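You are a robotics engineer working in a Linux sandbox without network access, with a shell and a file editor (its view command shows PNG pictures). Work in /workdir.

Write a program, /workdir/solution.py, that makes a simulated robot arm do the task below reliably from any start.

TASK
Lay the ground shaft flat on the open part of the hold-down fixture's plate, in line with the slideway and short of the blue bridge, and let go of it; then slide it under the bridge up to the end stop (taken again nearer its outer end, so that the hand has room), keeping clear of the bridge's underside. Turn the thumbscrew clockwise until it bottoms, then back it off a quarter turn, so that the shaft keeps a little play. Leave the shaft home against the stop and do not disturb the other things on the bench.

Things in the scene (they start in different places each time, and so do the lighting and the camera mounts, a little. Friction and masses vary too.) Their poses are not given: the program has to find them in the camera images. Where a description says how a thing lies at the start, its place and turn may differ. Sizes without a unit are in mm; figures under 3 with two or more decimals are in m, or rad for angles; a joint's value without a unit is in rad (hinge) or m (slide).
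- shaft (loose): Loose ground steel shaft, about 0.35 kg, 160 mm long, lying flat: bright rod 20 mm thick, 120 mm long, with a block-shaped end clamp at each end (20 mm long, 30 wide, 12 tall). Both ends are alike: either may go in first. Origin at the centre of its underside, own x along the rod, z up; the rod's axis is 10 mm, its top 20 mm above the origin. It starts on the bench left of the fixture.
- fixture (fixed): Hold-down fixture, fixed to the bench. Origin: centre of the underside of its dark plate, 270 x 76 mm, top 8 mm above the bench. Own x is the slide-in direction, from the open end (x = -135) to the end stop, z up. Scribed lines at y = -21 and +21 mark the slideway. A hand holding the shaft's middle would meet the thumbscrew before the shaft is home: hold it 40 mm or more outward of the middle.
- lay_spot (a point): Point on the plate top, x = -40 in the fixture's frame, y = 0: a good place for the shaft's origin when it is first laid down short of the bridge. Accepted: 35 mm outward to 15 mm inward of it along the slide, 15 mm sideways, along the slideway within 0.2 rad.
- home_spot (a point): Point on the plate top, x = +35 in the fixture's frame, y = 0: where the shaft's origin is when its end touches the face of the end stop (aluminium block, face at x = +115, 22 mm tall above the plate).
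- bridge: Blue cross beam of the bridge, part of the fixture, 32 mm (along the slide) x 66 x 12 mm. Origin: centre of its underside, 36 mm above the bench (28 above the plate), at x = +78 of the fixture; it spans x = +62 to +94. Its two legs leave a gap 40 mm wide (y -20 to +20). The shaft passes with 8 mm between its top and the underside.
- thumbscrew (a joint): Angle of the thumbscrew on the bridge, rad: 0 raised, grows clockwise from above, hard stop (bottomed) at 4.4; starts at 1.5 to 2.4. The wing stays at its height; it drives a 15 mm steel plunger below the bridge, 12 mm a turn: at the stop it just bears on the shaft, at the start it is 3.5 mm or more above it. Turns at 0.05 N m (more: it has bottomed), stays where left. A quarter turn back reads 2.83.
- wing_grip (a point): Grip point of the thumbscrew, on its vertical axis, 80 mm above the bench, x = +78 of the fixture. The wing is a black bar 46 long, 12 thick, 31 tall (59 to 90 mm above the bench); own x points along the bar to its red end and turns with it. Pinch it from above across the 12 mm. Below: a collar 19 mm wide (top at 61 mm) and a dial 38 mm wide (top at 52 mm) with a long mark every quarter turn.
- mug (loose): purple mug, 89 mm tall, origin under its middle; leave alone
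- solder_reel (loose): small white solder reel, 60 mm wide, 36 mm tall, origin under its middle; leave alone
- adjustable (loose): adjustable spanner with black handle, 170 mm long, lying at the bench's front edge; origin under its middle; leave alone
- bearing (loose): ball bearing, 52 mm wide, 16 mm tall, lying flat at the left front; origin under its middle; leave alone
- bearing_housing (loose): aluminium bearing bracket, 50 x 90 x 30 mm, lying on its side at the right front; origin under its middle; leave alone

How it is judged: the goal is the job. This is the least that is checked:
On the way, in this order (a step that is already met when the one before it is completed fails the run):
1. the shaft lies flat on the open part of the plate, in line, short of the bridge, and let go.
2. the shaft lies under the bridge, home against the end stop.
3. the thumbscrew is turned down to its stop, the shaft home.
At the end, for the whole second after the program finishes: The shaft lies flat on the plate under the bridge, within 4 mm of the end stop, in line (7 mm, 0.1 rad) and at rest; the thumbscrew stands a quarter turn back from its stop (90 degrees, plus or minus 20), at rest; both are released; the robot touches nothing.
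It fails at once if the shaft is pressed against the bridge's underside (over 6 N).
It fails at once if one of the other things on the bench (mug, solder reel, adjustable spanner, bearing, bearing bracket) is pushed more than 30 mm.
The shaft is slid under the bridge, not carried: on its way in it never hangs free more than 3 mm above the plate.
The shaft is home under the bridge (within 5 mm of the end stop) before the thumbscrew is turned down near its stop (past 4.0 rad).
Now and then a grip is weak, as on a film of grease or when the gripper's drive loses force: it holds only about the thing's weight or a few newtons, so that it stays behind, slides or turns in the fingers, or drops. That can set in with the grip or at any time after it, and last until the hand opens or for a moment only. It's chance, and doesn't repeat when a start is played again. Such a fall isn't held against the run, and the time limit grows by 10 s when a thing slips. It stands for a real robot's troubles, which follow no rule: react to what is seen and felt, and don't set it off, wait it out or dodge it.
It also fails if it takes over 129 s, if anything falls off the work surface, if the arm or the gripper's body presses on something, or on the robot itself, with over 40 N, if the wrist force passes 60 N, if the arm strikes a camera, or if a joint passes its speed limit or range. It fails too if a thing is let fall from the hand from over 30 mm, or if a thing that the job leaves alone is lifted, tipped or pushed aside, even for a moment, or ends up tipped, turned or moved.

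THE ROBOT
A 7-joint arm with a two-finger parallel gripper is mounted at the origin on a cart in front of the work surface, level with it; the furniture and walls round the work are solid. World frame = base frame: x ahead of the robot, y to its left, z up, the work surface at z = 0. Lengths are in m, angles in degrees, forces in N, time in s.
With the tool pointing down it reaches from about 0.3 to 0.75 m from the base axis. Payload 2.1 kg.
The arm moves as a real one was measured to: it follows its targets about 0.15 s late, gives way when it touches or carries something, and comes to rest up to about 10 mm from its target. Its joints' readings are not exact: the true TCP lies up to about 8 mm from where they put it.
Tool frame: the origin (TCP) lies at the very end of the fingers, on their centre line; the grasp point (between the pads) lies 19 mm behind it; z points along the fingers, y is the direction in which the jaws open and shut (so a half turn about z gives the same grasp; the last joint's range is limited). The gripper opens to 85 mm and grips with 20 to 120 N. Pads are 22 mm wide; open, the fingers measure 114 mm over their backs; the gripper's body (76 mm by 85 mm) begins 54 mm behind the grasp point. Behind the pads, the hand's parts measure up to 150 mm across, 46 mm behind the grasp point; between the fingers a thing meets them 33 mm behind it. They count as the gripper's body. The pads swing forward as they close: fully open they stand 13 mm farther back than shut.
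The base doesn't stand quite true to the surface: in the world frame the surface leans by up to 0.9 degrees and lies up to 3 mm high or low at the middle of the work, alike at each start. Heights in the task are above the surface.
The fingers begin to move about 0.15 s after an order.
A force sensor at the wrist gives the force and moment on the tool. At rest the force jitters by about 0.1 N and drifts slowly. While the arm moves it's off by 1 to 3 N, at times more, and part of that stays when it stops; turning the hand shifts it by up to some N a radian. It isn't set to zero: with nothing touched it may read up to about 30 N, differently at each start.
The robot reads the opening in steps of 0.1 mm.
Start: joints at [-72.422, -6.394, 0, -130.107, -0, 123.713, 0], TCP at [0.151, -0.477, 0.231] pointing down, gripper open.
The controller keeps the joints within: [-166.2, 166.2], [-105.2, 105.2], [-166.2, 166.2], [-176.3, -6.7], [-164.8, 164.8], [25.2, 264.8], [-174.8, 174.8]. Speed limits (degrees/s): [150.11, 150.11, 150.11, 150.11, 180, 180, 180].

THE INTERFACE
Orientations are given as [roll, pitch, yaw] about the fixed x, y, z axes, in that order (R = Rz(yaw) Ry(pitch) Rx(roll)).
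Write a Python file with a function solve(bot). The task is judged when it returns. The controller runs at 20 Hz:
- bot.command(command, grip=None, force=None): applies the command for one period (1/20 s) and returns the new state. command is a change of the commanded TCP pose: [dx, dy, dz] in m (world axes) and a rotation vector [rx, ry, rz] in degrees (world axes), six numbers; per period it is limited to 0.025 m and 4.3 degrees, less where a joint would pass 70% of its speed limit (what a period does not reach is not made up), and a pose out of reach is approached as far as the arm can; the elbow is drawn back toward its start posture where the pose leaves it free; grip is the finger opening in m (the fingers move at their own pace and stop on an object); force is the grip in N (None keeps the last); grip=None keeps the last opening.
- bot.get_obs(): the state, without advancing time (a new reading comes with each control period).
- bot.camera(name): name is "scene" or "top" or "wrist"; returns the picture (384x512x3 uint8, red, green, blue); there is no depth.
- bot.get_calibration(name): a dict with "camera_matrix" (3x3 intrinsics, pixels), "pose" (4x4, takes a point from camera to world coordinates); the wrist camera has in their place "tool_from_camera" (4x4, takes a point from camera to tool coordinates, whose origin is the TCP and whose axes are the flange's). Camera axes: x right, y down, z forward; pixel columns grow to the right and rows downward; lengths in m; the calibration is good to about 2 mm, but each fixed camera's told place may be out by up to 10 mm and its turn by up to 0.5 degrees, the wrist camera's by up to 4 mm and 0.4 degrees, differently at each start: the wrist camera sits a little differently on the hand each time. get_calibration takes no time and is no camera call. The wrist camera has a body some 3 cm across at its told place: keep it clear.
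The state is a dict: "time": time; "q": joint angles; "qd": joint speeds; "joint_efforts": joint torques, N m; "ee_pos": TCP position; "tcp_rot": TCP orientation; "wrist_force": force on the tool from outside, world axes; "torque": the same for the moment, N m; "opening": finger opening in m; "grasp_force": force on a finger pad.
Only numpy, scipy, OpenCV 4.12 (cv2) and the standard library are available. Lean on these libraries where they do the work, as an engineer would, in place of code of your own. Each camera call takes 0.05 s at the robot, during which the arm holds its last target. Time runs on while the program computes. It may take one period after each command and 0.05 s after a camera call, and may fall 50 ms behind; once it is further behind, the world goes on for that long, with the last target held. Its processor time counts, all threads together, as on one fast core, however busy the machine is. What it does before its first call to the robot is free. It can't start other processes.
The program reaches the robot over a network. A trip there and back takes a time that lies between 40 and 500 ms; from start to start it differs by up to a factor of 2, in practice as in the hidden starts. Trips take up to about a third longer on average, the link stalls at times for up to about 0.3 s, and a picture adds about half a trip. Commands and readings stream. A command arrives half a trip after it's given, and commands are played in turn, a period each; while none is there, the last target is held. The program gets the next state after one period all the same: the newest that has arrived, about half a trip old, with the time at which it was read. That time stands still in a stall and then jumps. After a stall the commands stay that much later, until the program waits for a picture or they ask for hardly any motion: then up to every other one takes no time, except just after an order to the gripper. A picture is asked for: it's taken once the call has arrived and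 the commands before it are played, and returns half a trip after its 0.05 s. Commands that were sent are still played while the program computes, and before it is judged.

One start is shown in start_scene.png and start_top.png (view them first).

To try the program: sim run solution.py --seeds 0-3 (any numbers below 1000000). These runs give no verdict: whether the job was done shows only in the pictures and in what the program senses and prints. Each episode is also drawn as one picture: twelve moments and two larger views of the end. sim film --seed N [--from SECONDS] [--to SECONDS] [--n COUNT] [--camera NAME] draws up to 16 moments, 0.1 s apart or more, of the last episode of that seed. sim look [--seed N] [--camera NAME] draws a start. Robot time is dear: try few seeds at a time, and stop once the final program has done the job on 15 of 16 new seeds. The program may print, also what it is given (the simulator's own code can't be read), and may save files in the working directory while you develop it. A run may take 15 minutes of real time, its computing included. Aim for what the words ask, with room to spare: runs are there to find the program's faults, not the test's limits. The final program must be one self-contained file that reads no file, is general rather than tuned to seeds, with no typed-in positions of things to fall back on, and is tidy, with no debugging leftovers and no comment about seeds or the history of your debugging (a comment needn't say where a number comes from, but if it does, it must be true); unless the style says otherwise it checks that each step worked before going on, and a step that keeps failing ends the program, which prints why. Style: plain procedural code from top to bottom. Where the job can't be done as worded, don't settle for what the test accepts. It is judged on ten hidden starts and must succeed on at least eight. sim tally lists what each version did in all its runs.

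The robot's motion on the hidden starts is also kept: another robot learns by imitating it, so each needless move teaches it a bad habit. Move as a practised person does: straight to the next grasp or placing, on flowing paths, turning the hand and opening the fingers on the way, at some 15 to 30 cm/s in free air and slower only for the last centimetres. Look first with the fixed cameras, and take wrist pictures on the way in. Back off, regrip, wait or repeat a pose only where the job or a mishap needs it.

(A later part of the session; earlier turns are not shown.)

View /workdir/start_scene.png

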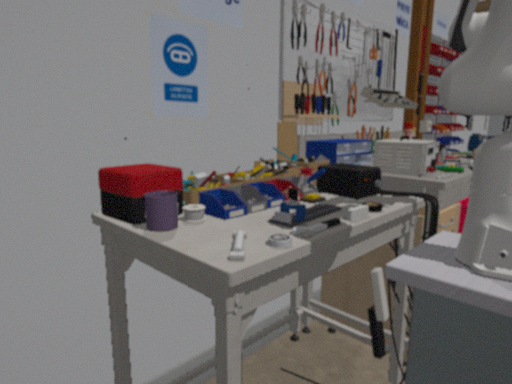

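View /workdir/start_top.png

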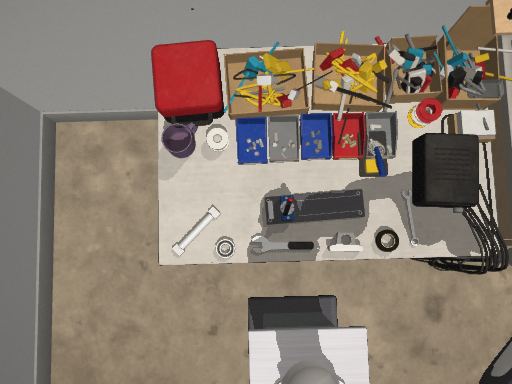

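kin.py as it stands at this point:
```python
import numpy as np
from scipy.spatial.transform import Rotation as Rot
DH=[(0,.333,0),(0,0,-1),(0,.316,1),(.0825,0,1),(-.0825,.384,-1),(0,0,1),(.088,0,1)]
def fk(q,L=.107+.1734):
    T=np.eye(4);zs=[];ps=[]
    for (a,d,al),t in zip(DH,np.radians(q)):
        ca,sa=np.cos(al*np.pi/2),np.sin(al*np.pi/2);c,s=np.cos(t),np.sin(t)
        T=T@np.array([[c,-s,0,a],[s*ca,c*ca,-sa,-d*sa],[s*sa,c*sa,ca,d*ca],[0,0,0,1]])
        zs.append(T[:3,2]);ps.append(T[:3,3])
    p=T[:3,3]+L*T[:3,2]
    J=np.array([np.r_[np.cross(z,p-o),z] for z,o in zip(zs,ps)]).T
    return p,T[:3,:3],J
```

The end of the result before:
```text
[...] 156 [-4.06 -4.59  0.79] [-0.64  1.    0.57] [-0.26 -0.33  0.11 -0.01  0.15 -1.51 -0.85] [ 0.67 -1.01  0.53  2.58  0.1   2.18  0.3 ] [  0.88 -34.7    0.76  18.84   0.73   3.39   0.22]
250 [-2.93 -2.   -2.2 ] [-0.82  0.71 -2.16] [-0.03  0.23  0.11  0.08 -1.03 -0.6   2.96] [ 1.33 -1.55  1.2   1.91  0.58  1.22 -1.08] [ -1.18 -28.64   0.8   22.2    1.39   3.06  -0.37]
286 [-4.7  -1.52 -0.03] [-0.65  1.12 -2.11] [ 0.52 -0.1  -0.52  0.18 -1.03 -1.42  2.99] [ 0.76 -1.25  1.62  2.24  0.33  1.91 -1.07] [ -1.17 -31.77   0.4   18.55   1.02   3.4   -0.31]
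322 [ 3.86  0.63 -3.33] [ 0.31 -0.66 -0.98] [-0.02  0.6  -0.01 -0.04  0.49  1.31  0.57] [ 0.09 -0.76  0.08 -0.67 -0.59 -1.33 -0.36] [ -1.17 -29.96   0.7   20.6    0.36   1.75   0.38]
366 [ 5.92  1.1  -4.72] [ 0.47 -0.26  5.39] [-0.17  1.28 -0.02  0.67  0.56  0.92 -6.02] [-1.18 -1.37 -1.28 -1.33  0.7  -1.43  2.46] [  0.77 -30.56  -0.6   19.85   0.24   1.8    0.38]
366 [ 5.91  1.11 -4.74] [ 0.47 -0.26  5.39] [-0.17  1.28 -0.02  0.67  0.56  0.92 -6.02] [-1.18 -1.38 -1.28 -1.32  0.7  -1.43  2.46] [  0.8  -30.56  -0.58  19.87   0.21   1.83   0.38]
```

```bash
cd /workdir; cat > fit.py <<'E'
import pickle,numpy as np
from kin import *
from scipy.optimize import least_squares
np.set_printoptions(precision=2,suppress=True,linewidth=220)
cal,log,pics=pickle.load(open('data/p1.pkl','rb'))
q0=pics[0][2]['q']; 
def cmds(k,clip=True):
    q=q0.copy();out=[];prev=np.r_[pics[0][2]['ee_pos'],pics[0][2]['tcp_rot'][2]];yaw=prev[3]
    for c,o in log:
        yaw+=np.clip(c[3]-prev[3],-4.3,4.3);prev=c
        Rc=Rot.from_euler('xyz',[180,0,yaw],degrees=True)
        for it in range(3):
            p,R,J=fk(q);e=np.r_[c[:3]-p,(Rc*Rot.from_matrix(R).inv()).as_rotvec()];Ji=np.linalg.pinv(J)
            q=q+np.degrees(Ji@e)+(it==0)*k*(np.eye(7)-Ji@J)@(q0-q)
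        out.append(q)
    return np.array(out)
ends=[p[3] for p in pics[2:-1]]
for k in (.01,.02,.03,.05,.1):
    Q=cmds(k);print(k,Q[np.array(ends)-1,2],[round(p[2]['q'][2],1) for p in pics[2:-1]],Q[[40,50,60,70],2])
print([log[i+12][1]['q'][2] for i in (40,50,60,70)])
E
python3 fit.py
```

```text
0.01 [61.5  49.33 39.15 30.2  31.73 37.85 43.46] [np.float64(27.7), np.float64(15.0), np.float64(8.0), np.float64(-9.7), np.float64(-5.3), np.float64(-2.8), np.float64(3.7)] [25.91 43.81 62.04 67.41]
0.02 [56.8  44.5  34.73 30.38 34.81 40.98 44.63] [np.float64(27.7), np.float64(15.0), np.float64(8.0), np.float64(-9.7), np.float64(-5.3), np.float64(-2.8), np.float64(3.7)] [25.73 43.35 60.95 64.92]
0.03 [53.75 42.03 32.87 31.54 37.55 42.42 44.46] [np.float64(27.7), np.float64(15.0), np.float64(8.0), np.float64(-9.7), np.float64(-5.3), np.float64(-2.8), np.float64(3.7)] [25.57 42.95 60.09 62.96]
0.05 [50.33 39.93 31.47 32.69 41.   42.48 43.62] [np.float64(27.7), np.float64(15.0), np.float64(8.0), np.float64(-9.7), np.float64(-5.3), np.float64(-2.8), np.float64(3.7)] [25.29 42.34 58.88 60.15]
0.1 [47.66 38.7  30.6  33.3  45.08 40.09 43.04] [np.float64(27.7), np.float64(15.0), np.float64(8.0), np.float64(-9.7), np.float64(-5.3), np.float64(-2.8), np.float64(3.7)] [24.79 41.46 57.43 56.27]
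[np.float64(21.986310641805396), np.float64(36.39784584231713), np.float64(43.27955983942218), np.float64(40.59362276742503)]
```

```bash
cd /workdir; cat > fit.py <<'E'
import pickle,numpy as np
from kin import *
from scipy.optimize import least_squares
np.set_printoptions(precision=2,suppress=True,linewidth=220)
cal,log,pics=pickle.load(open('data/p1.pkl','rb'))
q0=pics[0][2]['q']; 
def cmds(k,m=np.array([0,0,1,0,0,0,0])):
    q=q0.copy();out=[];prev=np.r_[pics[0][2]['ee_pos'],pics[0][2]['tcp_rot'][2]];yaw=prev[3]
    for c,o in log:
        yaw+=np.clip(c[3]-prev[3],-4.3,4.3);prev=c
        Rc=Rot.from_euler('xyz',[180,0,yaw],degrees=True)
        for it in range(3):
            p,R,J=fk(q);e=np.r_[c[:3]-p,(Rc*Rot.from_matrix(R).inv()).as_rotvec()];Ji=np.linalg.pinv(J)
            q=q+np.degrees(Ji@e)+(it==0)*k*(np.eye(7)-Ji@J)@((q0-q)*m)
        out.append(q)
    return np.array(out)
ends=[p[3] for p in pics[2:-1]]
if __name__=='__main__':
  for k in (.02,.03,.04,.05,.1):
    Q=cmds(k);print(k,Q[np.array(ends)-1,2],np.array([p[2]['q'][2] for p in pics[2:-1]]),Q[[40,50,60,70],2])
  Q=cmds(.04)
  for p in pics[2:-1]: print(p[2]['q']-Q[p[3]-1])
E
python3 fit.py
```

```text
0.02 [42.52 29.85 20.86 -3.36 -2.25 -0.9   3.81] [27.69 15.03  7.98 -9.71 -5.27 -2.81  3.68] [24.46 40.44 53.02 52.29]
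0.03 [33.11 20.04 12.24 -7.46 -4.22 -1.95  2.82] [27.69 15.03  7.98 -9.71 -5.27 -2.81  3.68] [23.7  38.59 48.35 45.2 ]
0.04 [25.87 13.41  7.14 -7.99 -3.8  -1.38  2.78] [27.69 15.03  7.98 -9.71 -5.27 -2.81  3.68] [22.97 36.81 44.12 39.23]
0.05 [20.26  8.98  4.16 -7.36 -2.95 -0.74  2.68] [27.69 15.03  7.98 -9.71 -5.27 -2.81  3.68] [22.28 35.12 40.31 34.16]
0.1 [ 6.19  1.24  0.28 -3.42 -0.57  0.22  1.52] [27.69 15.03  7.98 -9.71 -5.27 -2.81  3.68] [19.26 27.9  26.25 17.81]
[-2.   -0.41  1.82 -0.7   0.27  0.33 -0.78]
[-1.77  0.23  1.62  0.27 -0.15 -1.39 -0.66]
[-1.02 -0.31  0.84 -0.01 -0.22 -1.52 -0.59]
[ 1.81  0.2  -1.72  0.06 -1.16 -0.58  1.33]
[ 1.5  -0.1  -1.46  0.17 -0.78 -1.41  1.11]
[ 1.4   0.6  -1.43 -0.04  0.51  1.31 -1.17]
[-1.09  1.27  0.9   0.64  0.53  0.96 -1.31]
```

```bash
cd /workdir; python3 -c "
import pickle,cv2,numpy as np
cal,log,pics=pickle.load(open('data/p1.pkl','rb'))
g=lambda i:(255*(i/255.)**.6).astype('uint8')
z=lambda i,s:cv2.resize(g(i[...,::-1]),None,fx=s,fy=s,interpolation=cv2.INTER_NEAREST)
a=z(pics[3][1][80:360,120:360],3); b=z(pics[8][1][100:380,110:350],3)
c=np.hstack([z(pics[2][1][250:370,20:140],6),z(pics[2][1][250:370,330:450],6)])
cv2.imwrite('m.png',np.vstack([np.hstack([a,b]),c]))
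im=pics[3][1][...,1]
for r in (110,170,280,335): print(im[r,205:275])
print(im[85:140,240]);print(im[305:355,240])
"; for s in $(seq 9 40); do sim look --seed $s --camera top >/dev/null; done; ls pics | wc -l
```

View /workdir/m.png

```text
[81 84 84 83 91 83 84 67 81 88 89 92 93 96 93 91 98 95 88 94 89 99 95 93
 89 91 86 90 89 90 88 95 87 92 90 92 94 96 91 88 90 89 94 88 91 96 90 92
 94 92 92 92 93 89 87 94 88 97 88 95 85 82 69 84 81 89 81 82 85 83]
[ 80  82  83  85  84  81  84  77  81  81  87  81  82  78  84  88  86  67
  73  78  78  82  88  89  90  89  89  95  96  95  92 100  95  93  96  93
  92  91  90  95  98  88  92  87  86  84  87  84  77  78  74  73  72  82
  82  86  77  82  82  79  83  81  83  79  85  82  83  85  85  77]
[160 165 165 166 170 166 164 164 165 164 168 163 162 165 166 171 168 132
 115 140 151 159 166 174 181 182 186 190 195 188 196 199 197 201 189 187
 185 186 178 183 178 171 170 152 147 145 138 123 111  90  61  71 165 162
 160 162 161 159 160 166 164 162 161 158 159 161 158 164 156 161]
[157 161 161 160 158 160 164 164 160 167 114 153 171 187 182 186 183 186
 182 186 185 181 187 184 180 183 186 181 181 183 185 184 183 186 183 183
 179 181 190 185 181 189 185 185 184 185 183 180 178 186 183 182 181 181
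 177 155 129 121 159 159 153 150 156 153 151 155 150 156 152 154]
[78 87 82 89 86 83 83 82 66 76 90 93 96 96 89 97 88 96 96 94 95 86 90 89
 90 92 94 92 89 87 92 90 89 90 96 93 89 99 95 88 91 91 92 87 75 65 72 68
 73 93 96 95 91 92 94]
[191 189 187 185 187 186 188 184 187 177 188 185 183 181 187 181 183 185
 180 183 183 183 184 166 187 182 185 183 187 181 183 179 184 184 185 187
 188 187 184 182 190 186 147 156 158 155 156 155 155 154]
44
```

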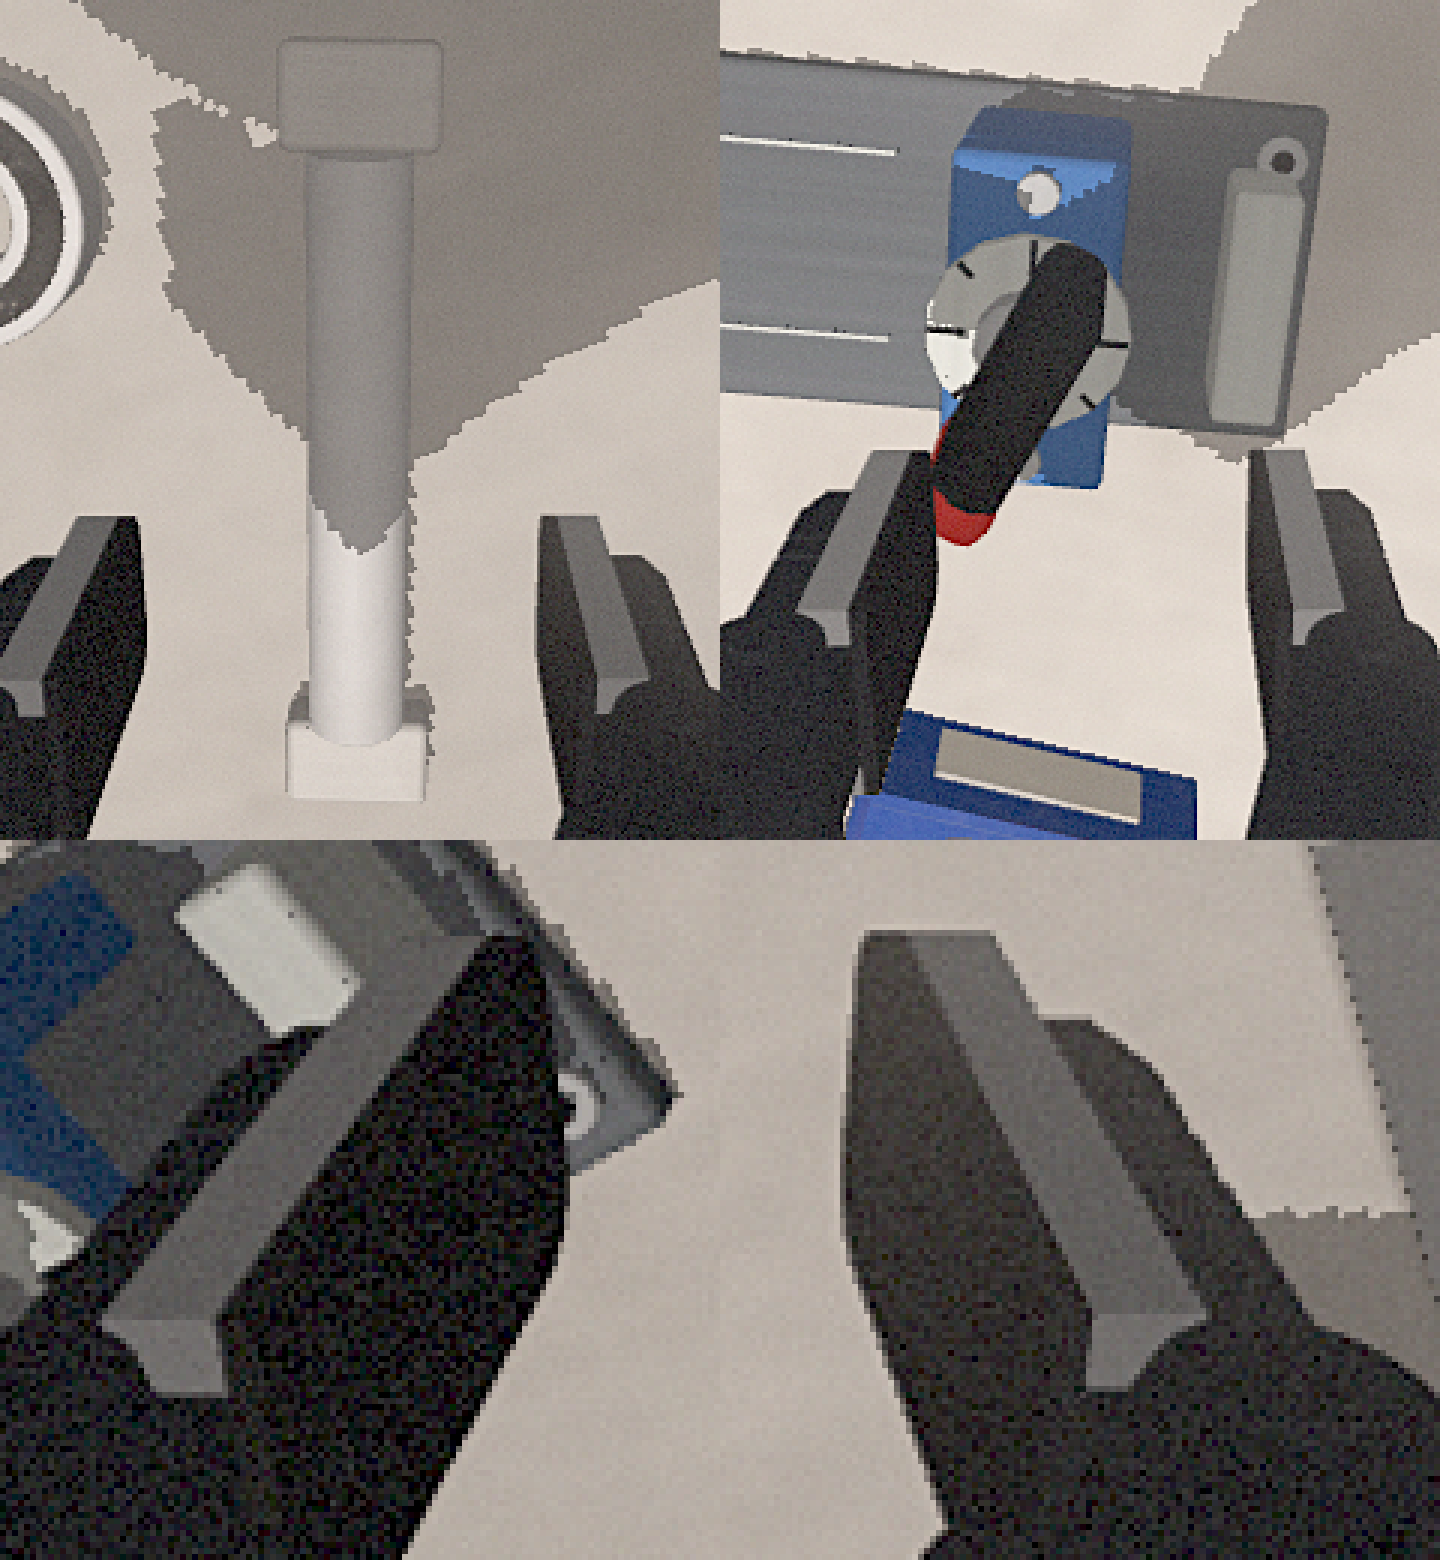

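```bash
cd /workdir; cat > vis.py <<'E'
from types import SimpleNamespace

import cv2
import numpy as np
from scipy.optimize import least_squares
from scipy.spatial.transform import Rotation

cv2.setNumThreads(1)

MM = 0.001
PLATE_TOP = 8 * MM
WING_X, WING_TOP = 78 * MM, 90 * MM


# ---------------------------------------------------------------- geometry

def frame(position, yaw=0.0):
    """4x4 pose of a thing that lies level, turned by yaw degrees."""
    pose = np.eye(4)
    pose[:3, :3] = Rotation.from_euler("z", yaw, degrees=True).as_matrix()
    pose[:3, 3] = position
    return pose


def apply(pose, points):
    return np.asarray(points) @ pose[:3, :3].T + pose[:3, 3]


def heading(pose):
    return np.degrees(np.arctan2(pose[1, 0], pose[0, 0]))


def wrap(angle, period=360.0):
    return (angle + period / 2) % period - period / 2


def tool_pose(obs):
    pose = frame(obs["ee_pos"])
    pose[:3, :3] = Rotation.from_euler("xyz", obs["tcp_rot"], degrees=True).as_matrix()
    return pose


# ---------------------------------------------------------------- pictures

def make_view(image, matrix, pose, tool=None, opening=None):
    """A picture with its camera. Brightness is logarithmic, so that shadows keep their contrast."""
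    rgb = image.astype(np.float32)
    light = np.log(rgb.mean(axis=2) + 12)
    return SimpleNamespace(rgb=rgb, light=light, matrix=matrix, pose=pose, tool=tool, opening=opening)


def project(view, points):
    rays = (points - view.pose[:3, 3]) @ view.pose[:3, :3] @ view.matrix.T
    return rays[..., :2] / rays[..., 2:]


def sample(layer, pixels):
    flat = pixels.reshape(len(pixels), -1, 2).astype(np.float32)
    values = cv2.remap(layer, flat, None, cv2.INTER_LINEAR, borderMode=cv2.BORDER_REPLICATE)
    return values.reshape(pixels.shape[:-1] + layer.shape[2:])


def in_sight(view, points):
    """Which world points lie in the picture and not behind the fingers."""
    pixels = project(view, points)
    seen = np.all((pixels > 4) & (pixels < np.array(view.light.shape[::-1]) - 5), axis=-1)
    if view.tool is not None:
        to_tool = np.linalg.inv(view.tool)
        eye, local = apply(to_tool, view.pose[:3, 3]), apply(to_tool, points)
        at_tips = eye + (local - eye) * (-eye[2] / (local[:, 2:] - eye[2]))
        seen &= (at_tips[:, 0] < -14 * MM) | (np.abs(at_tips[:, 1]) < view.opening / 2 + 1 * MM)
    return seen


def scan(view, layer, centre, size, step, yaws, rate):
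    """Best (score, pose) of a flat pattern: rate() scores a plan view of layer for each yaw."""
    width, height = (int(s / step) | 1 for s in size)
    grid = np.array([[step, 0, -step * (width // 2)], [0, step, -step * (height // 2)], [0, 0, 0], [0, 0, 1]])
    camera = view.matrix @ np.linalg.inv(view.pose)[:3]
    best = (-np.inf, None)
    for yaw in yaws:
        to_world = frame(centre, yaw) @ grid
        plan = cv2.warpPerspective(layer, camera @ to_world, (width, height),
                                   flags=cv2.INTER_LINEAR | cv2.WARP_INVERSE_MAP, borderMode=cv2.BORDER_REPLICATE)
        _, score, _, (col, row) = cv2.minMaxLoc(rate(plan, step))
        if score > best[0]:
            best = (score, frame((to_world @ [col, row, 1])[:3], yaw))
    return best


def patches(layer, step, size, *places):
    """For each place (mm from the pattern's origin), the mean of layer over a patch of size mm there."""
    mean = cv2.blur(layer, tuple(int(s * MM / step) | 1 for s in size))
    shifts = (np.float32([[1, 0, -x * MM / step], [0, 1, -y * MM / step]]) for x, y in places)
    return [cv2.warpAffine(mean, shift, mean.shape[::-1]) for shift in shifts]


def rate_shaft(plan, step):
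    """High where the rod's two sides and both end clamps show as edges round a bright middle."""
    def edge(dx, dy):
        slope = np.abs(cv2.Sobel(plan, -1, dx, dy, scale=1 / 8))
        return np.maximum(slope, cv2.Sobel(plan, -1, 2 * dx, 2 * dy, scale=1 / 8))

    along, across = edge(0, 1), edge(1, 0)
    total = along + across + 0.02
    along, across = along / total, across / total
    sides = patches(along, step, (110, 2), (0, 10), (0, -10))
    cheeks = patches(along, step, (16, 2), (70, 15), (70, -15), (-70, 15), (-70, -15))
    ends = patches(across, step, (2, 26), (80, 0), (-80, 0))
    rod, = patches(plan, step, (150, 6), (0, 0))
    beside = patches(plan, step, (110, 6), (0, 20), (0, -20))
    dull = np.maximum(np.maximum(*beside) - rod - 0.1, 0)
    clamps = np.minimum(cheeks[0] + cheeks[1] + 2 * ends[0], cheeks[2] + cheeks[3] + 2 * ends[1]) / 4
    return (np.minimum(*sides) + sum(sides) / 2) / 4 + clamps / 2 - dull


def rate_plate(plan, step):
    """High where a dark plate has brighter bench all round it."""
    inner = patches(plan, step, (260, 12), (0, 30), (0, -30)) + patches(plan, step, (12, 70), (127, 0), (-127, 0))
    outer = patches(plan, step, (260, 12), (0, 46), (0, -46)) + patches(plan, step, (12, 70), (143, 0), (-143, 0))
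    steps = [np.minimum(o - i, 0.6) for o, i in zip(outer, inner)]
    return sum(steps) / 8 + np.minimum.reduce(steps) / 2


# Brightness profiles across an edge, inside to outside, one tap a pixel.
DARK_INSIDE = np.array([-0.5, -0.5, 0.0, 0.5, 0.5])
BRIGHT_LINE = np.array([-0.5, 0.25, 0.5, 0.25, -0.5])
DARK_RIM = np.array([0.0, 0.3, -1.0, 0.5, 0.2])


def edge_pieces(start, end, outward, profile, count):
    """Cut a straight edge (mm) into rows of: middle, half length, outward direction, profile."""
    start, end = np.array(start) * MM, np.array(end) * MM
    half = (end - start) / (2 * count)
    return [np.r_[start + (2 * i + 1) * half, half, np.array(outward) * MM, profile] for i in range(count)]


def shaft_edges(eye):
    """Outline of the shaft as seen from eye, a point in its own frame."""
    y, z = eye[1] / MM, eye[2] / MM - 10
    rows = []
    for side in (1, -1):
        tangent = np.arctan2(z, y) - side * np.arccos(10 / np.hypot(y, z))
        ny, nz = np.cos(tangent), np.sin(tangent)
        rows += edge_pieces((-55, 9.8 * ny, 10 + 9.8 * nz), (55, 9.8 * ny, 10 + 9.8 * nz), (0, ny, nz), DARK_RIM, 10)
        cheek = 1 if side * y > 25 else 11
        for end in (1, -1):
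            face = 1 if end * eye[0] > 90 * MM else 11
            rows += edge_pieces((end * 62, side * 14.8, cheek), (end * 78, side * 14.8, cheek), (0, side, 0), DARK_RIM, 2)
            rows += edge_pieces((end * 79.8, 0, face), (end * 79.8, side * 13, face), (end, 0, 0), DARK_RIM, 3)
    return np.array(rows)


def fixture_edges(eye):
    """Scribed lines and outline of the plate as seen from eye, a point in the fixture's frame."""
    rows = []
    for side in (1, -1):
        edge = 0 if side * eye[1] > 38 * MM else 8
        end = 0 if side * eye[0] > 135 * MM else 8
        rows += edge_pieces((-115, side * 21, 8), (45, side * 21, 8), (0, side, 0), BRIGHT_LINE, 16)
        rows += edge_pieces((-130, side * 38, edge), (130, side * 38, edge), (0, side, 0), DARK_INSIDE, 13)
        rows += edge_pieces((side * 135, -34, end), (side * 135, 34, end), (side, 0, 0), DARK_INSIDE, 8)
    return np.array(rows)


def finger_edges(opening):
    """Outline of the fully open finger pads in the tool frame."""
    rows = []
    for side in (1, -1):
        y = side * opening / MM / 2
        rows += edge_pieces((-11, y + side, -13), (-11, y + side * 6, -13), (0, 0, 1), DARK_INSIDE, 3)
        rows += edge_pieces((-9, y, -13), (9, y, -13), (0, -side, 0), DARK_INSIDE, 4)
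        rows += edge_pieces((11, y, -16), (11, y, -36), (0, -side, 0), DARK_INSIDE, 4)
    return np.array(rows)


def nudge(pose, change):
    """The pose shifted (mm) and turned (degrees) in its own frame."""
    step = frame(change[:3] * MM)
    step[:3, :3] = Rotation.from_rotvec(change[3:], degrees=True).as_matrix()
    return pose @ step


def fit_edges(view, outline, guess, doubt, reaches=(6, 3, 2)):
    """Move a pose until its outline lies on the picture's edges; also gives the share that does.

    doubt is how far the guess may be off (mm and degrees, own axes); each round looks for the
    edges within one of the reaches (pixels).
    """
    change, doubt = np.zeros(6), np.array(doubt, float)
    for reach in reaches:
        pose = nudge(guess, change)
        rows = outline(apply(np.linalg.inv(pose), view.pose[:3, 3]))
        rows = rows[in_sight(view, apply(pose, rows[:, :3]))]
        if len(rows) < 6:
            return guess, 0.0
        middle = project(view, apply(pose, rows[:, :3]))
        half = project(view, apply(pose, rows[:, :3] + rows[:, 3:6])) - middle
        normal = half[:, ::-1] * [1, -1] / np.linalg.norm(half, axis=1, keepdims=True)
        outward = project(view, apply(pose, rows[:, :3] + rows[:, 6:9])) - middle
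        normal *= np.sign(np.sum(normal * outward, axis=1, keepdims=True))

        offsets = np.arange(-reach - 2, reach + 2.1, 0.25)
        strip = (middle[:, None, None] + normal[:, None, None] * offsets[:, None, None]
                 + half[:, None, None] * np.linspace(-1, 1, 7)[:, None])
        profile = sample(view.light, strip).mean(axis=2)
        windows = np.lib.stride_tricks.sliding_window_view(profile, 17, axis=1)[..., ::4]
        response = np.einsum("npk,nk->np", windows, rows[:, 9:])
        offsets = offsets[8:-8]
        peak = np.argmax(response * (1 - 0.5 * (offsets / reach) ** 2), axis=1)
        weight = np.clip(response[np.arange(len(rows)), peak] / 0.06, 0, 1)
        found = middle + normal * offsets[peak, None]

        def misses(trial):
            pixels = project(view, apply(nudge(guess, trial), rows[:, :3]))
            return np.sum((pixels - found) * normal, axis=1)

        change = least_squares(lambda trial: np.r_[weight * misses(trial), 0.5 * trial / doubt], change,
                               loss="cauchy", f_scale=reach / 4, x_scale=doubt, max_nfev=12, ftol=1e-3).x
    view.dbg=(found,weight,misses(change))
    return nudge(guess, change), np.mean((np.abs(misses(change)) < 1) & (weight > 0.5))
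E
cat > t1.py <<'E'
import pickle,time,glob
from vis import *
cal,log,pics=pickle.load(open('data/p1.pkl','rb'))
np.set_printoptions(precision=1,suppress=True,linewidth=220)
out=[]
def draw(im,v,P,rows,c):
    for p in project(v,apply(P,rows[:,:3])): cv2.circle(im,(int(p[0]*2+.5),int(p[1]*2+.5)),1,c,-1)
for i in list(range(1,9))+list(range(11,43)):
    im=cv2.imread(f'pics/look_{i}.png');v=make_view(im[...,::-1],cal['top']['camera_matrix'],cal['top']['pose'])
    t=time.time()
    sf,F=scan(v,cv2.blur(v.light,(2,2),anchor=(0,0)) if 0 else v.light,(.5,0,.008),(.8,.8),.005,np.arange(0,180,3),rate_plate)
    F[2,3]=0
    F,q=fit_edges(v,fixture_edges,F,(10,10,1,.1,.1,3),(3,2))
    t1=time.time()
    ss,S=scan(v,v.light,(.5,.15,.01),(.7,.7),.0025,np.arange(0,180,3),rate_shaft)
    S[2,3]=0
    print(i,'%.2f %.2f %.2f'%(sf,q,ss),F[:2,3]*1e3,round(heading(F)),S[:2,3]*1e3,round(heading(S)),'%.2f %.2f'%(t1-t,time.time()-t1))
    im=cv2.resize(im,None,fx=2,fy=2)
    draw(im,v,F,fixture_edges(np.array([0,0,1])),(0,255,0));draw(im,v,S,shaft_edges(np.array([0,0,1])),(0,0,255))
    out.append(im[260:560,290:790])
cv2.imwrite('m.png',cv2.resize(np.vstack([np.hstack(out[i:i+5]) for i in range(0,40,5)]),None,fx=.75,fy=.75,interpolation=cv2.INTER_AREA))
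E
python3 t1.py
```

View /workdir/m.png

```text
1 0.45 1.00 0.65 [484.3  38.9] 101 [442.8 287.1] 159 0.19 0.59
2 0.40 1.00 0.60 [507.4  53.8] 80 [817.1  75.2] 96 0.14 0.56
3 0.41 1.00 0.68 [498.6  25.2] 82 [436.5 359.5] 3 0.14 0.57
4 0.44 1.00 0.67 [447.2 -27.6] 80 [448.  230.5] 48 0.14 0.46
5 0.44 1.00 0.66 [488.5  52.5] 82 [466.3 300.1] 147 0.13 0.48
6 0.39 1.00 0.59 [481.5  53.1] 85 [ 624.3 -171.3] 6 0.14 0.49
7 0.49 1.00 0.66 [472.8   5.1] 95 [569.7 285.1] 99 0.14 0.47
8 0.46 1.00 0.70 [467.7  11.3] 98 [505.1 304.7] 57 0.15 0.50
11 0.40 0.99 0.66 [493.9 -41.2] 95 [506.3 237.6] 81 0.15 0.50
12 0.39 1.00 0.60 [474.2  -9.9] 82 [486.  214.3] 21 0.15 0.50
13 0.36 0.89 0.65 [464.    2.3] 76 [427.4 241.9] 72 0.15 0.50
14 0.41 1.00 0.69 [483.3  35.7] 79 [533.1 295.1] 48 0.15 0.30
15 0.30 1.00 0.66 [525.   11.6] 84 [457.7 319.3] 156 0.09 0.29
16 0.49 0.99 0.68 [477.9 -18.4] 99 [455.9 236.7] 99 0.09 0.29
17 0.36 1.00 0.64 [470.1  53.5] 78 [482.5 271.9] 159 0.09 0.29
18 0.50 1.00 0.69 [462.  -57.4] 85 [460.8 261.9] 144 0.12 0.39
19 0.39 1.00 0.71 [455.5 -49. ] 87 [488.7 329.7] 174 0.12 0.34
20 0.35 1.00 0.64 [506.9  68.9] 79 [485.3 245.4] 30 0.09 0.30
21 0.40 1.00 0.63 [473.5   7.9] 79 [490.3 251.7] 27 0.09 0.30
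22 0.37 0.97 0.64 [478.7  29.8] 90 [497.  293.2] 75 0.09 0.29
23 0.49 1.00 0.70 [452.2 -55.4] 77 [464.6 265.4] 57 0.09 0.31
24 0.43 1.00 0.64 [479.6 -15.6] 92 [767.5 -40. ] 0 0.10 0.29
25 0.38 1.00 0.66 [480.4  -6.8] 78 [471.7 305.1] 75 0.09 0.29
26 0.49 1.00 0.63 [485.  -97.9] 84 [502.2 238. ] 54 0.10 0.30
27 0.37 1.00 0.68 [479.7 -24.6] 76 [497.5 230. ] 90 0.09 0.30
28 0.38 1.00 0.66 [472.7 -24.5] 94 [416.9 332.1] 156 0.09 0.30
29 0.49 1.00 0.69 [501.3  84.3] 97 [497.1 341. ] 138 0.09 0.30
30 0.43 1.00 0.67 [482.6  74. ] 81 [466.7 318.1] 168 0.09 0.30
31 0.36 1.00 0.66 [469.9  52.5] 83 [445.1 279.9] 60 0.09 0.31
32 0.57 0.92 0.67 [474.  -12.3] 90 [547.3 220.2] 75 0.09 0.30
33 0.41 0.88 0.66 [495.4 -34.3] 88 [512.3 300.6] 69 0.09 0.30
34 0.43 0.99 0.65 [509.   29.2] 85 [483.9 240.3] 36 0.09 0.31
35 0.49 1.00 0.72 [437.9  38.5] 83 [431.1 310.9] 135 0.09 0.31
36 0.37 1.00 0.66 [509.2  27.4] 85 [483.4 254.8] 144 0.09 0.30
37 0.34 1.00 0.64 [486.3   7.5] 79 [474.7 240.6] 156 0.09 0.30
38 0.45 1.00 0.68 [ 445.7 -105.2] 87 [509.6 290.2] 81 0.09 0.30
39 0.50 1.00 0.66 [ 423.7 -102.6] 93 [423.1 211.6] 87 0.09 0.29
40 0.39 1.00 0.65 [441.3 -89.7] 92 [437.9 211.3] 69 0.09 0.30
41 0.41 1.00 0.67 [486.  -20.8] 85 [510.2 306.3] 168 0.09 0.29
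42 0.40 1.00 0.66 [452.7 -60.1] 77 [416.4 204.1] 96 0.09 0.29
```

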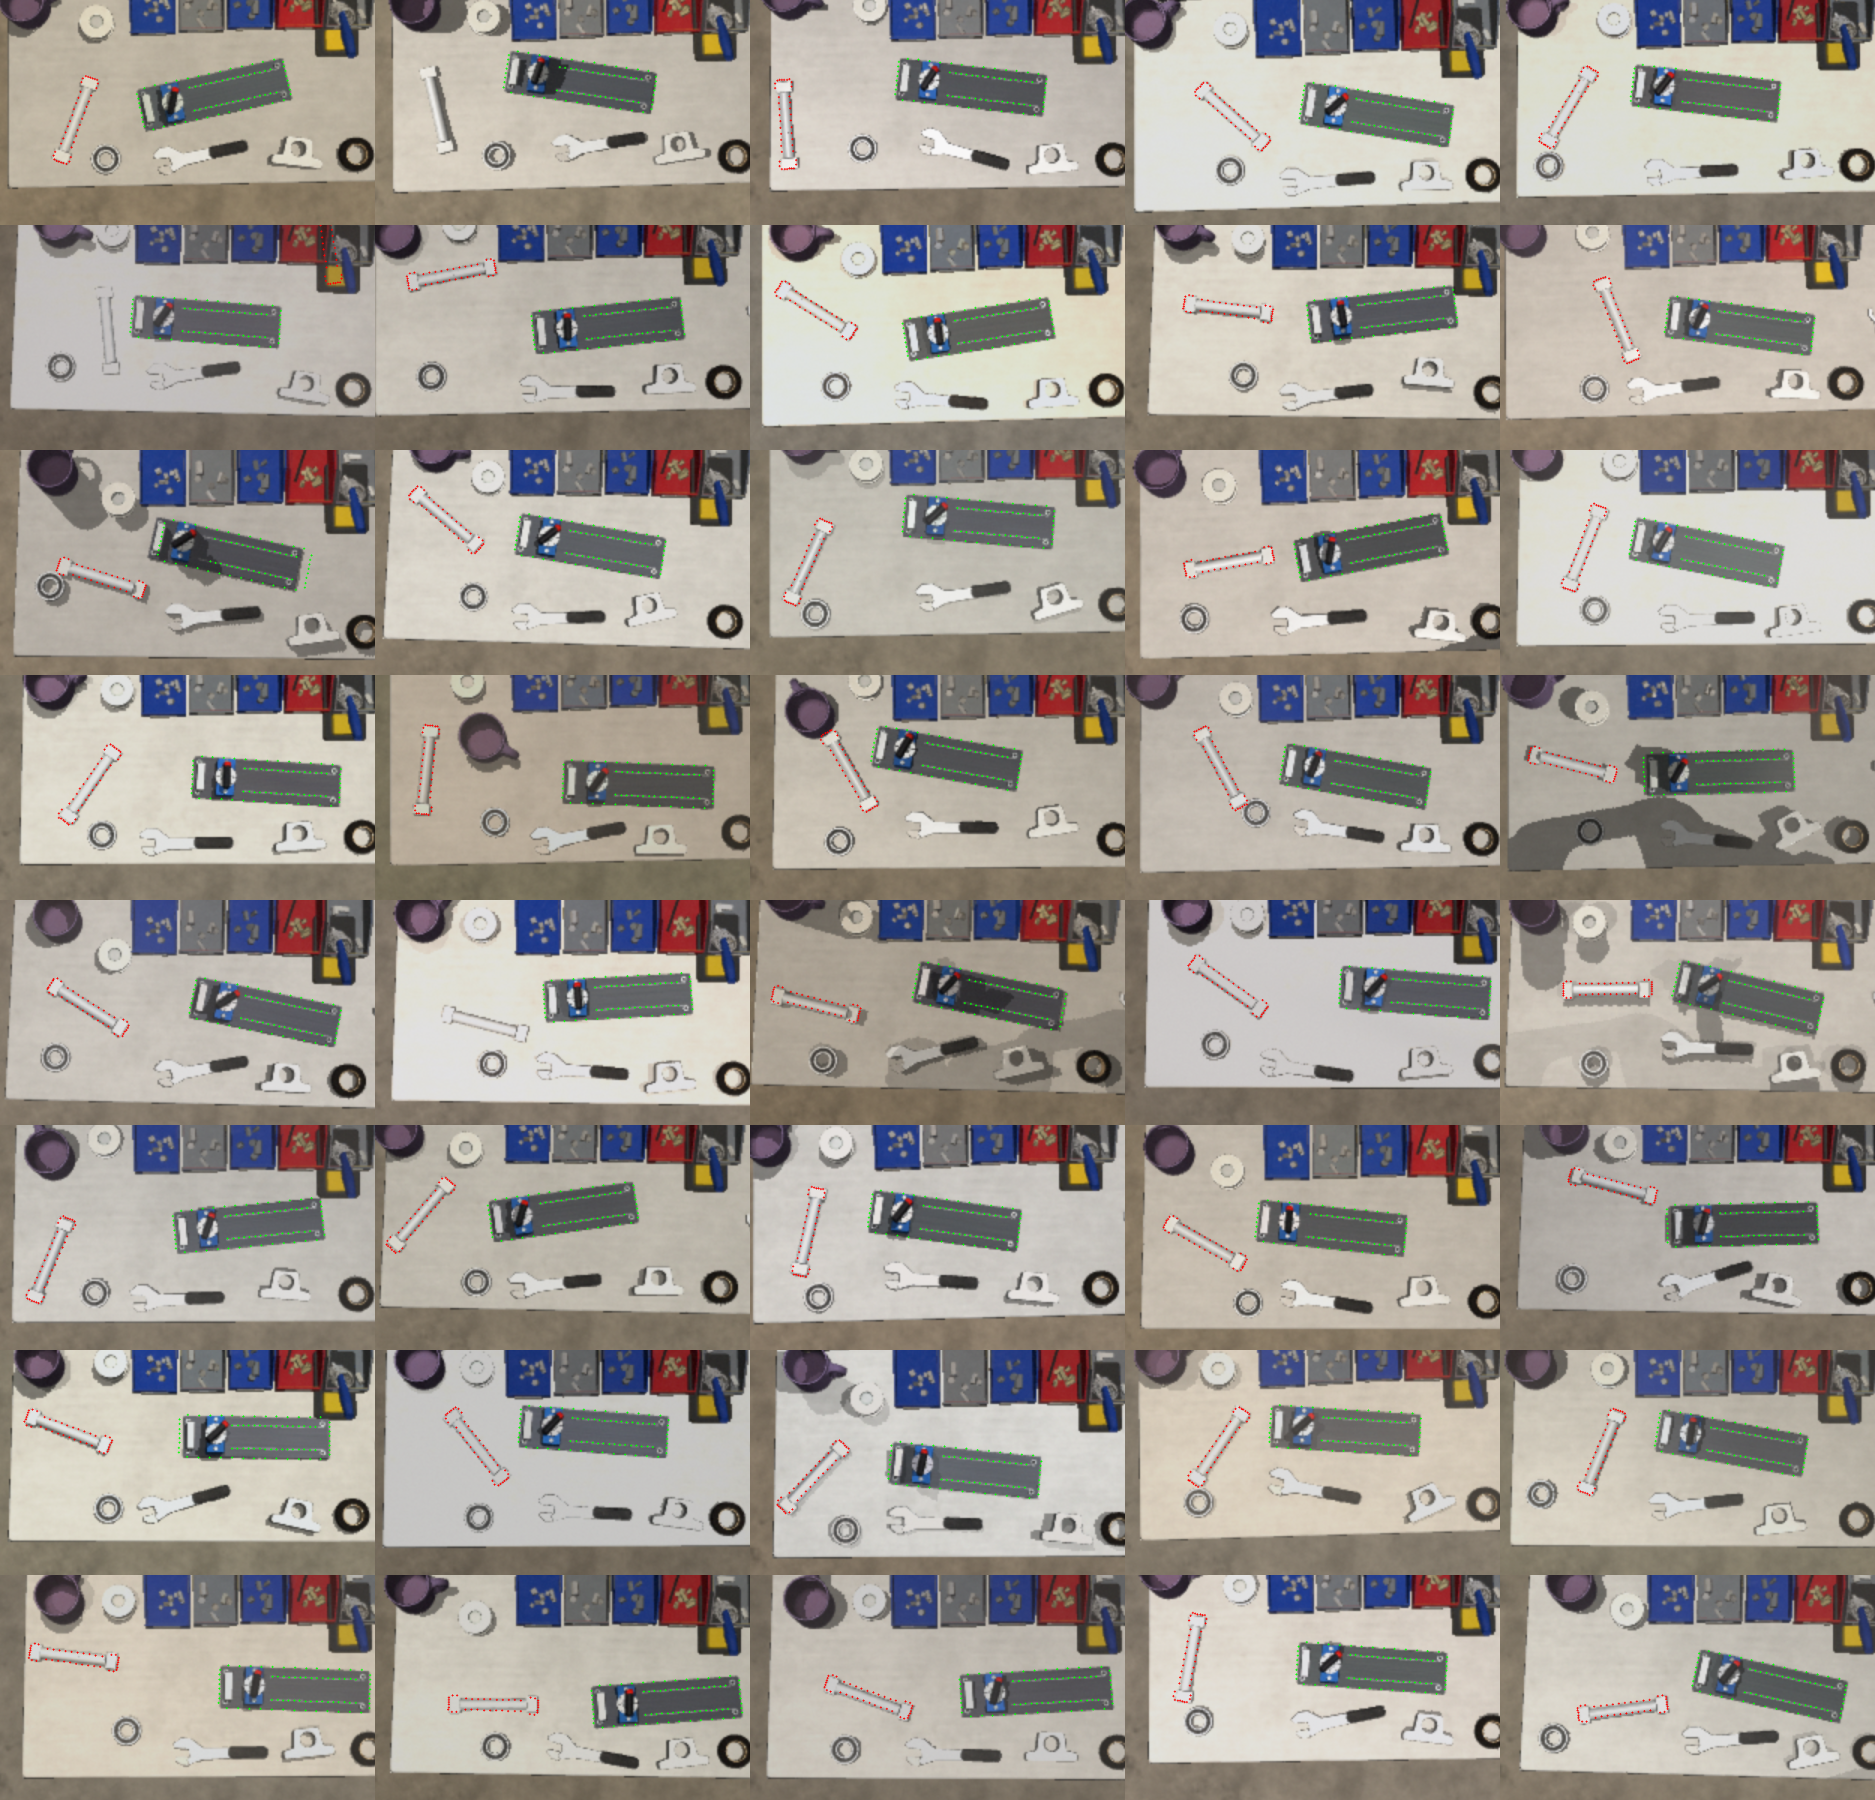

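```bash
cd /workdir; for s in $(seq 41 120); do sim look --seed $s --camera top >/dev/null; done
python3 - <<'E'
import re
s=open('vis.py').read()
s=s.replace('''    light = np.log(rgb.mean(axis=2) + 12)
    return SimpleNamespace(rgb=rgb, light=light,''','''    light = np.log(rgb.mean(axis=2) + 12)
    colour = np.ptp(rgb, axis=2) / (rgb.max(axis=2) + 12)
    return SimpleNamespace(rgb=rgb, light=light, light_colour=np.dstack([light, colour]),''')
s=s.replace('''round a bright middle."""
''','''round a bright, grey middle."""
    plan, colour = cv2.split(plan)

''')
s=s.replace('''    clamps = np.minimum''','''    tint, = patches(np.maximum(colour - 0.3, 0), step, (150, 16), (0, 0))
    clutter = sum(patches(across, step, (100, 24), (0, 0)))
    clamps = np.minimum''').replace("clamps / 2 - dull","clamps / 2 - dull - 3 * tint - clutter / 2")
open('vis.py','w').write(s)
E
cat > t1.py <<'E'
import pickle,time,glob
from vis import *
cal,log,pics=pickle.load(open('data/p1.pkl','rb'))
np.set_printoptions(precision=1,suppress=True,linewidth=220)
out=[];res=[]
def draw(im,v,P,rows,c):
    for p in project(v,apply(P,rows[:,:3])): cv2.circle(im,(int(p[0]*2+.5),int(p[1]*2+.5)),1,c,-1)
for i in list(range(1,9))+list(range(11,123)):
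    im=cv2.imread(f'pics/look_{i}.png');v=make_view(im[...,::-1],cal['top']['camera_matrix'],cal['top']['pose'])
    sf,F=scan(v,v.light,(.5,0,.008),(.8,.8),.005,np.arange(0,180,3),rate_plate)
    F[2,3]=0
    F,q=fit_edges(v,fixture_edges,F,(10,10,1,.1,.1,3),(3,2))
    ss,S=scan(v,v.light_colour,(.5,.15,.01),(.7,.7),.0025,np.arange(0,180,3),rate_shaft)
    S[2,3]=0
    c=project(v,S[:3,3]);keep=v.light_colour.copy()
    cv2.line(keep,tuple(project(v,apply(S,[.05,0,0])).astype(int)),tuple(project(v,apply(S,[-.05,0,0])).astype(int)),(5,1),12)
    s2,S2=scan(v,keep,(.5,.15,.01),(.7,.7),.0025,np.arange(0,180,3),rate_shaft)
    # mug
    hsv=cv2.cvtColor(im,cv2.COLOR_BGR2HSV);m=cv2.inRange(hsv,(128,45,25),(168,200,255));m=cv2.morphologyEx(m,cv2.MORPH_OPEN,np.ones((2,2)))
    n,lab,st,_=cv2.connectedComponentsWithStats(m);k=1+np.argmax(st[1:,4]);vv,uu=np.nonzero(lab==k)
    T=v.pose;d=np.c_[uu,vv,np.ones(len(uu))]@np.linalg.inv(v.matrix).T@T[:3,:3].T;P=T[:3,3]+d*((.08-T[2,3])/d[:,2:])
    L=apply(np.linalg.inv(S),P)*1e3;near=np.abs(L[:,0])<20
    side=np.abs(L[near,1]).min() if near.any() else 999
    w=apply(np.linalg.inv(S),apply(F,[.078,0,0]))*1e3
    res.append((i,ss,s2,q,st[k,4],side,np.hypot(L[:,0],L[:,1]).min(),np.hypot(*w[:2]),*S[:2,3]*1e3,*F[:2,3]*1e3,heading(F)))
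    im=cv2.resize(im,None,fx=2,fy=2)
    draw(im,v,F,fixture_edges(np.array([0,0,1])),(0,255,0));draw(im,v,S,shaft_edges(np.array([0,0,1])),(0,0,255))
    out.append(im[220:560,280:680])
r=np.array(res);np.set_printoptions(precision=2)
print(r.min(0),r.max(0),sep='\n');print(r[np.argsort(r[:,1]-r[:,2])[:6]]);o=np.argsort(r[:,6])[:8];print(r[o]);print(r[np.argsort(r[:,5])[:8]])
o=list(o)+list(np.argsort(r[:,1]-r[:,2])[:4])+list(np.argsort(r[:,7])[:4])
cv2.imwrite('m.png',np.vstack([np.hstack([out[j] for j in o[i:i+4]]) for i in range(0,16,4)]))
E
python3 t1.py
```

View /workdir/m.png

```text
[   1.      0.54    0.38    0.43   42.     63.1    60.49  101.2   178.9    -5.91  423.73 -110.58    1.74]
[122.     0.74   0.59   1.   983.   999.   453.28 360.1  569.73 369.93 723.71 155.69 101.77]
[[122.     0.58   0.57   1.   865.   203.5  171.62 234.96 428.32 272.72 502.07 -29.61  93.14]
 [ 98.     0.61   0.58   1.   151.   999.   196.96 204.46 427.23 309.33 521.08  51.59  87.46]
 [ 43.     0.61   0.58   1.   527.   126.11 126.19 203.39 490.93 260.36 424.36  -5.77  96.87]
 [117.     0.6    0.56   1.   916.   999.   191.76 114.17 405.01 192.8  505.71  46.8   96.93]
 [ 47.     0.59   0.53   1.   818.   999.   108.76 206.39 462.48 338.96 434.74  58.73  97.47]
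 [ 18.     0.65   0.59   1.   853.   999.   133.9  241.68 460.8  261.92 461.97 -57.41  85.46]]
[[   7.      0.61    0.51    1.    906.    999.     60.49  227.14  569.73  285.07  472.83    5.05   94.72]
 [  48.      0.65    0.47    1.    806.     90.72   60.96  176.37  546.52  290.57  488.88   45.67   89.52]
 [ 100.      0.6     0.51    1.    286.     63.1    63.17  174.    442.17  255.17  503.97   17.29   85.4 ]
 [  20.      0.59    0.46    1.    763.    999.     65.08  106.51  485.31  245.44  506.87   68.88   78.88]
 [  38.      0.64    0.49    1.    361.     63.94   66.69  323.07  509.55  290.23  445.69 -105.16   86.98]
 [  33.      0.62    0.43    0.88  791.    999.     73.39  257.32  512.29  300.6   495.4   -34.28   87.89]
 [  14.      0.65    0.45    1.    747.    999.     76.38  186.19  533.11  295.12  483.26   35.67   79.25]
 [ 108.      0.63    0.48    0.99  895.    999.     78.1   275.86  488.04  323.68  478.8   -30.02   86.74]]
[[ 100.      0.6     0.51    1.    286.     63.1    63.17  174.    442.17  255.17  503.97   17.29   85.4 ]
 [  38.      0.64    0.49    1.    361.     63.94   66.69  323.07  509.55  290.23  445.69 -105.16   86.98]
 [  91.      0.64    0.49    1.    896.     84.09   84.09  245.8   478.6   271.83  470.88  -49.66   76.68]
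 [  94.      0.62    0.39    1.    458.     89.71   86.01  278.43  485.07  292.33  472.06  -63.83   86.4 ]
 [  48.      0.65    0.47    1.    806.     90.72   60.96  176.37  546.52  290.57  488.88   45.67   89.52]
 [ 113.      0.66    0.46    1.    829.    103.55   98.99  229.6   492.29  247.23  455.49  -56.2    94.16]
 [ 114.      0.65    0.52    1.    885.    109.3   110.53  135.22  480.41  227.    444.47   21.17   95.29]
 [  82.      0.61    0.5     0.99  938.    118.21  103.15  224.36  490.92  264.34  464.01  -36.09   91.59]]
```

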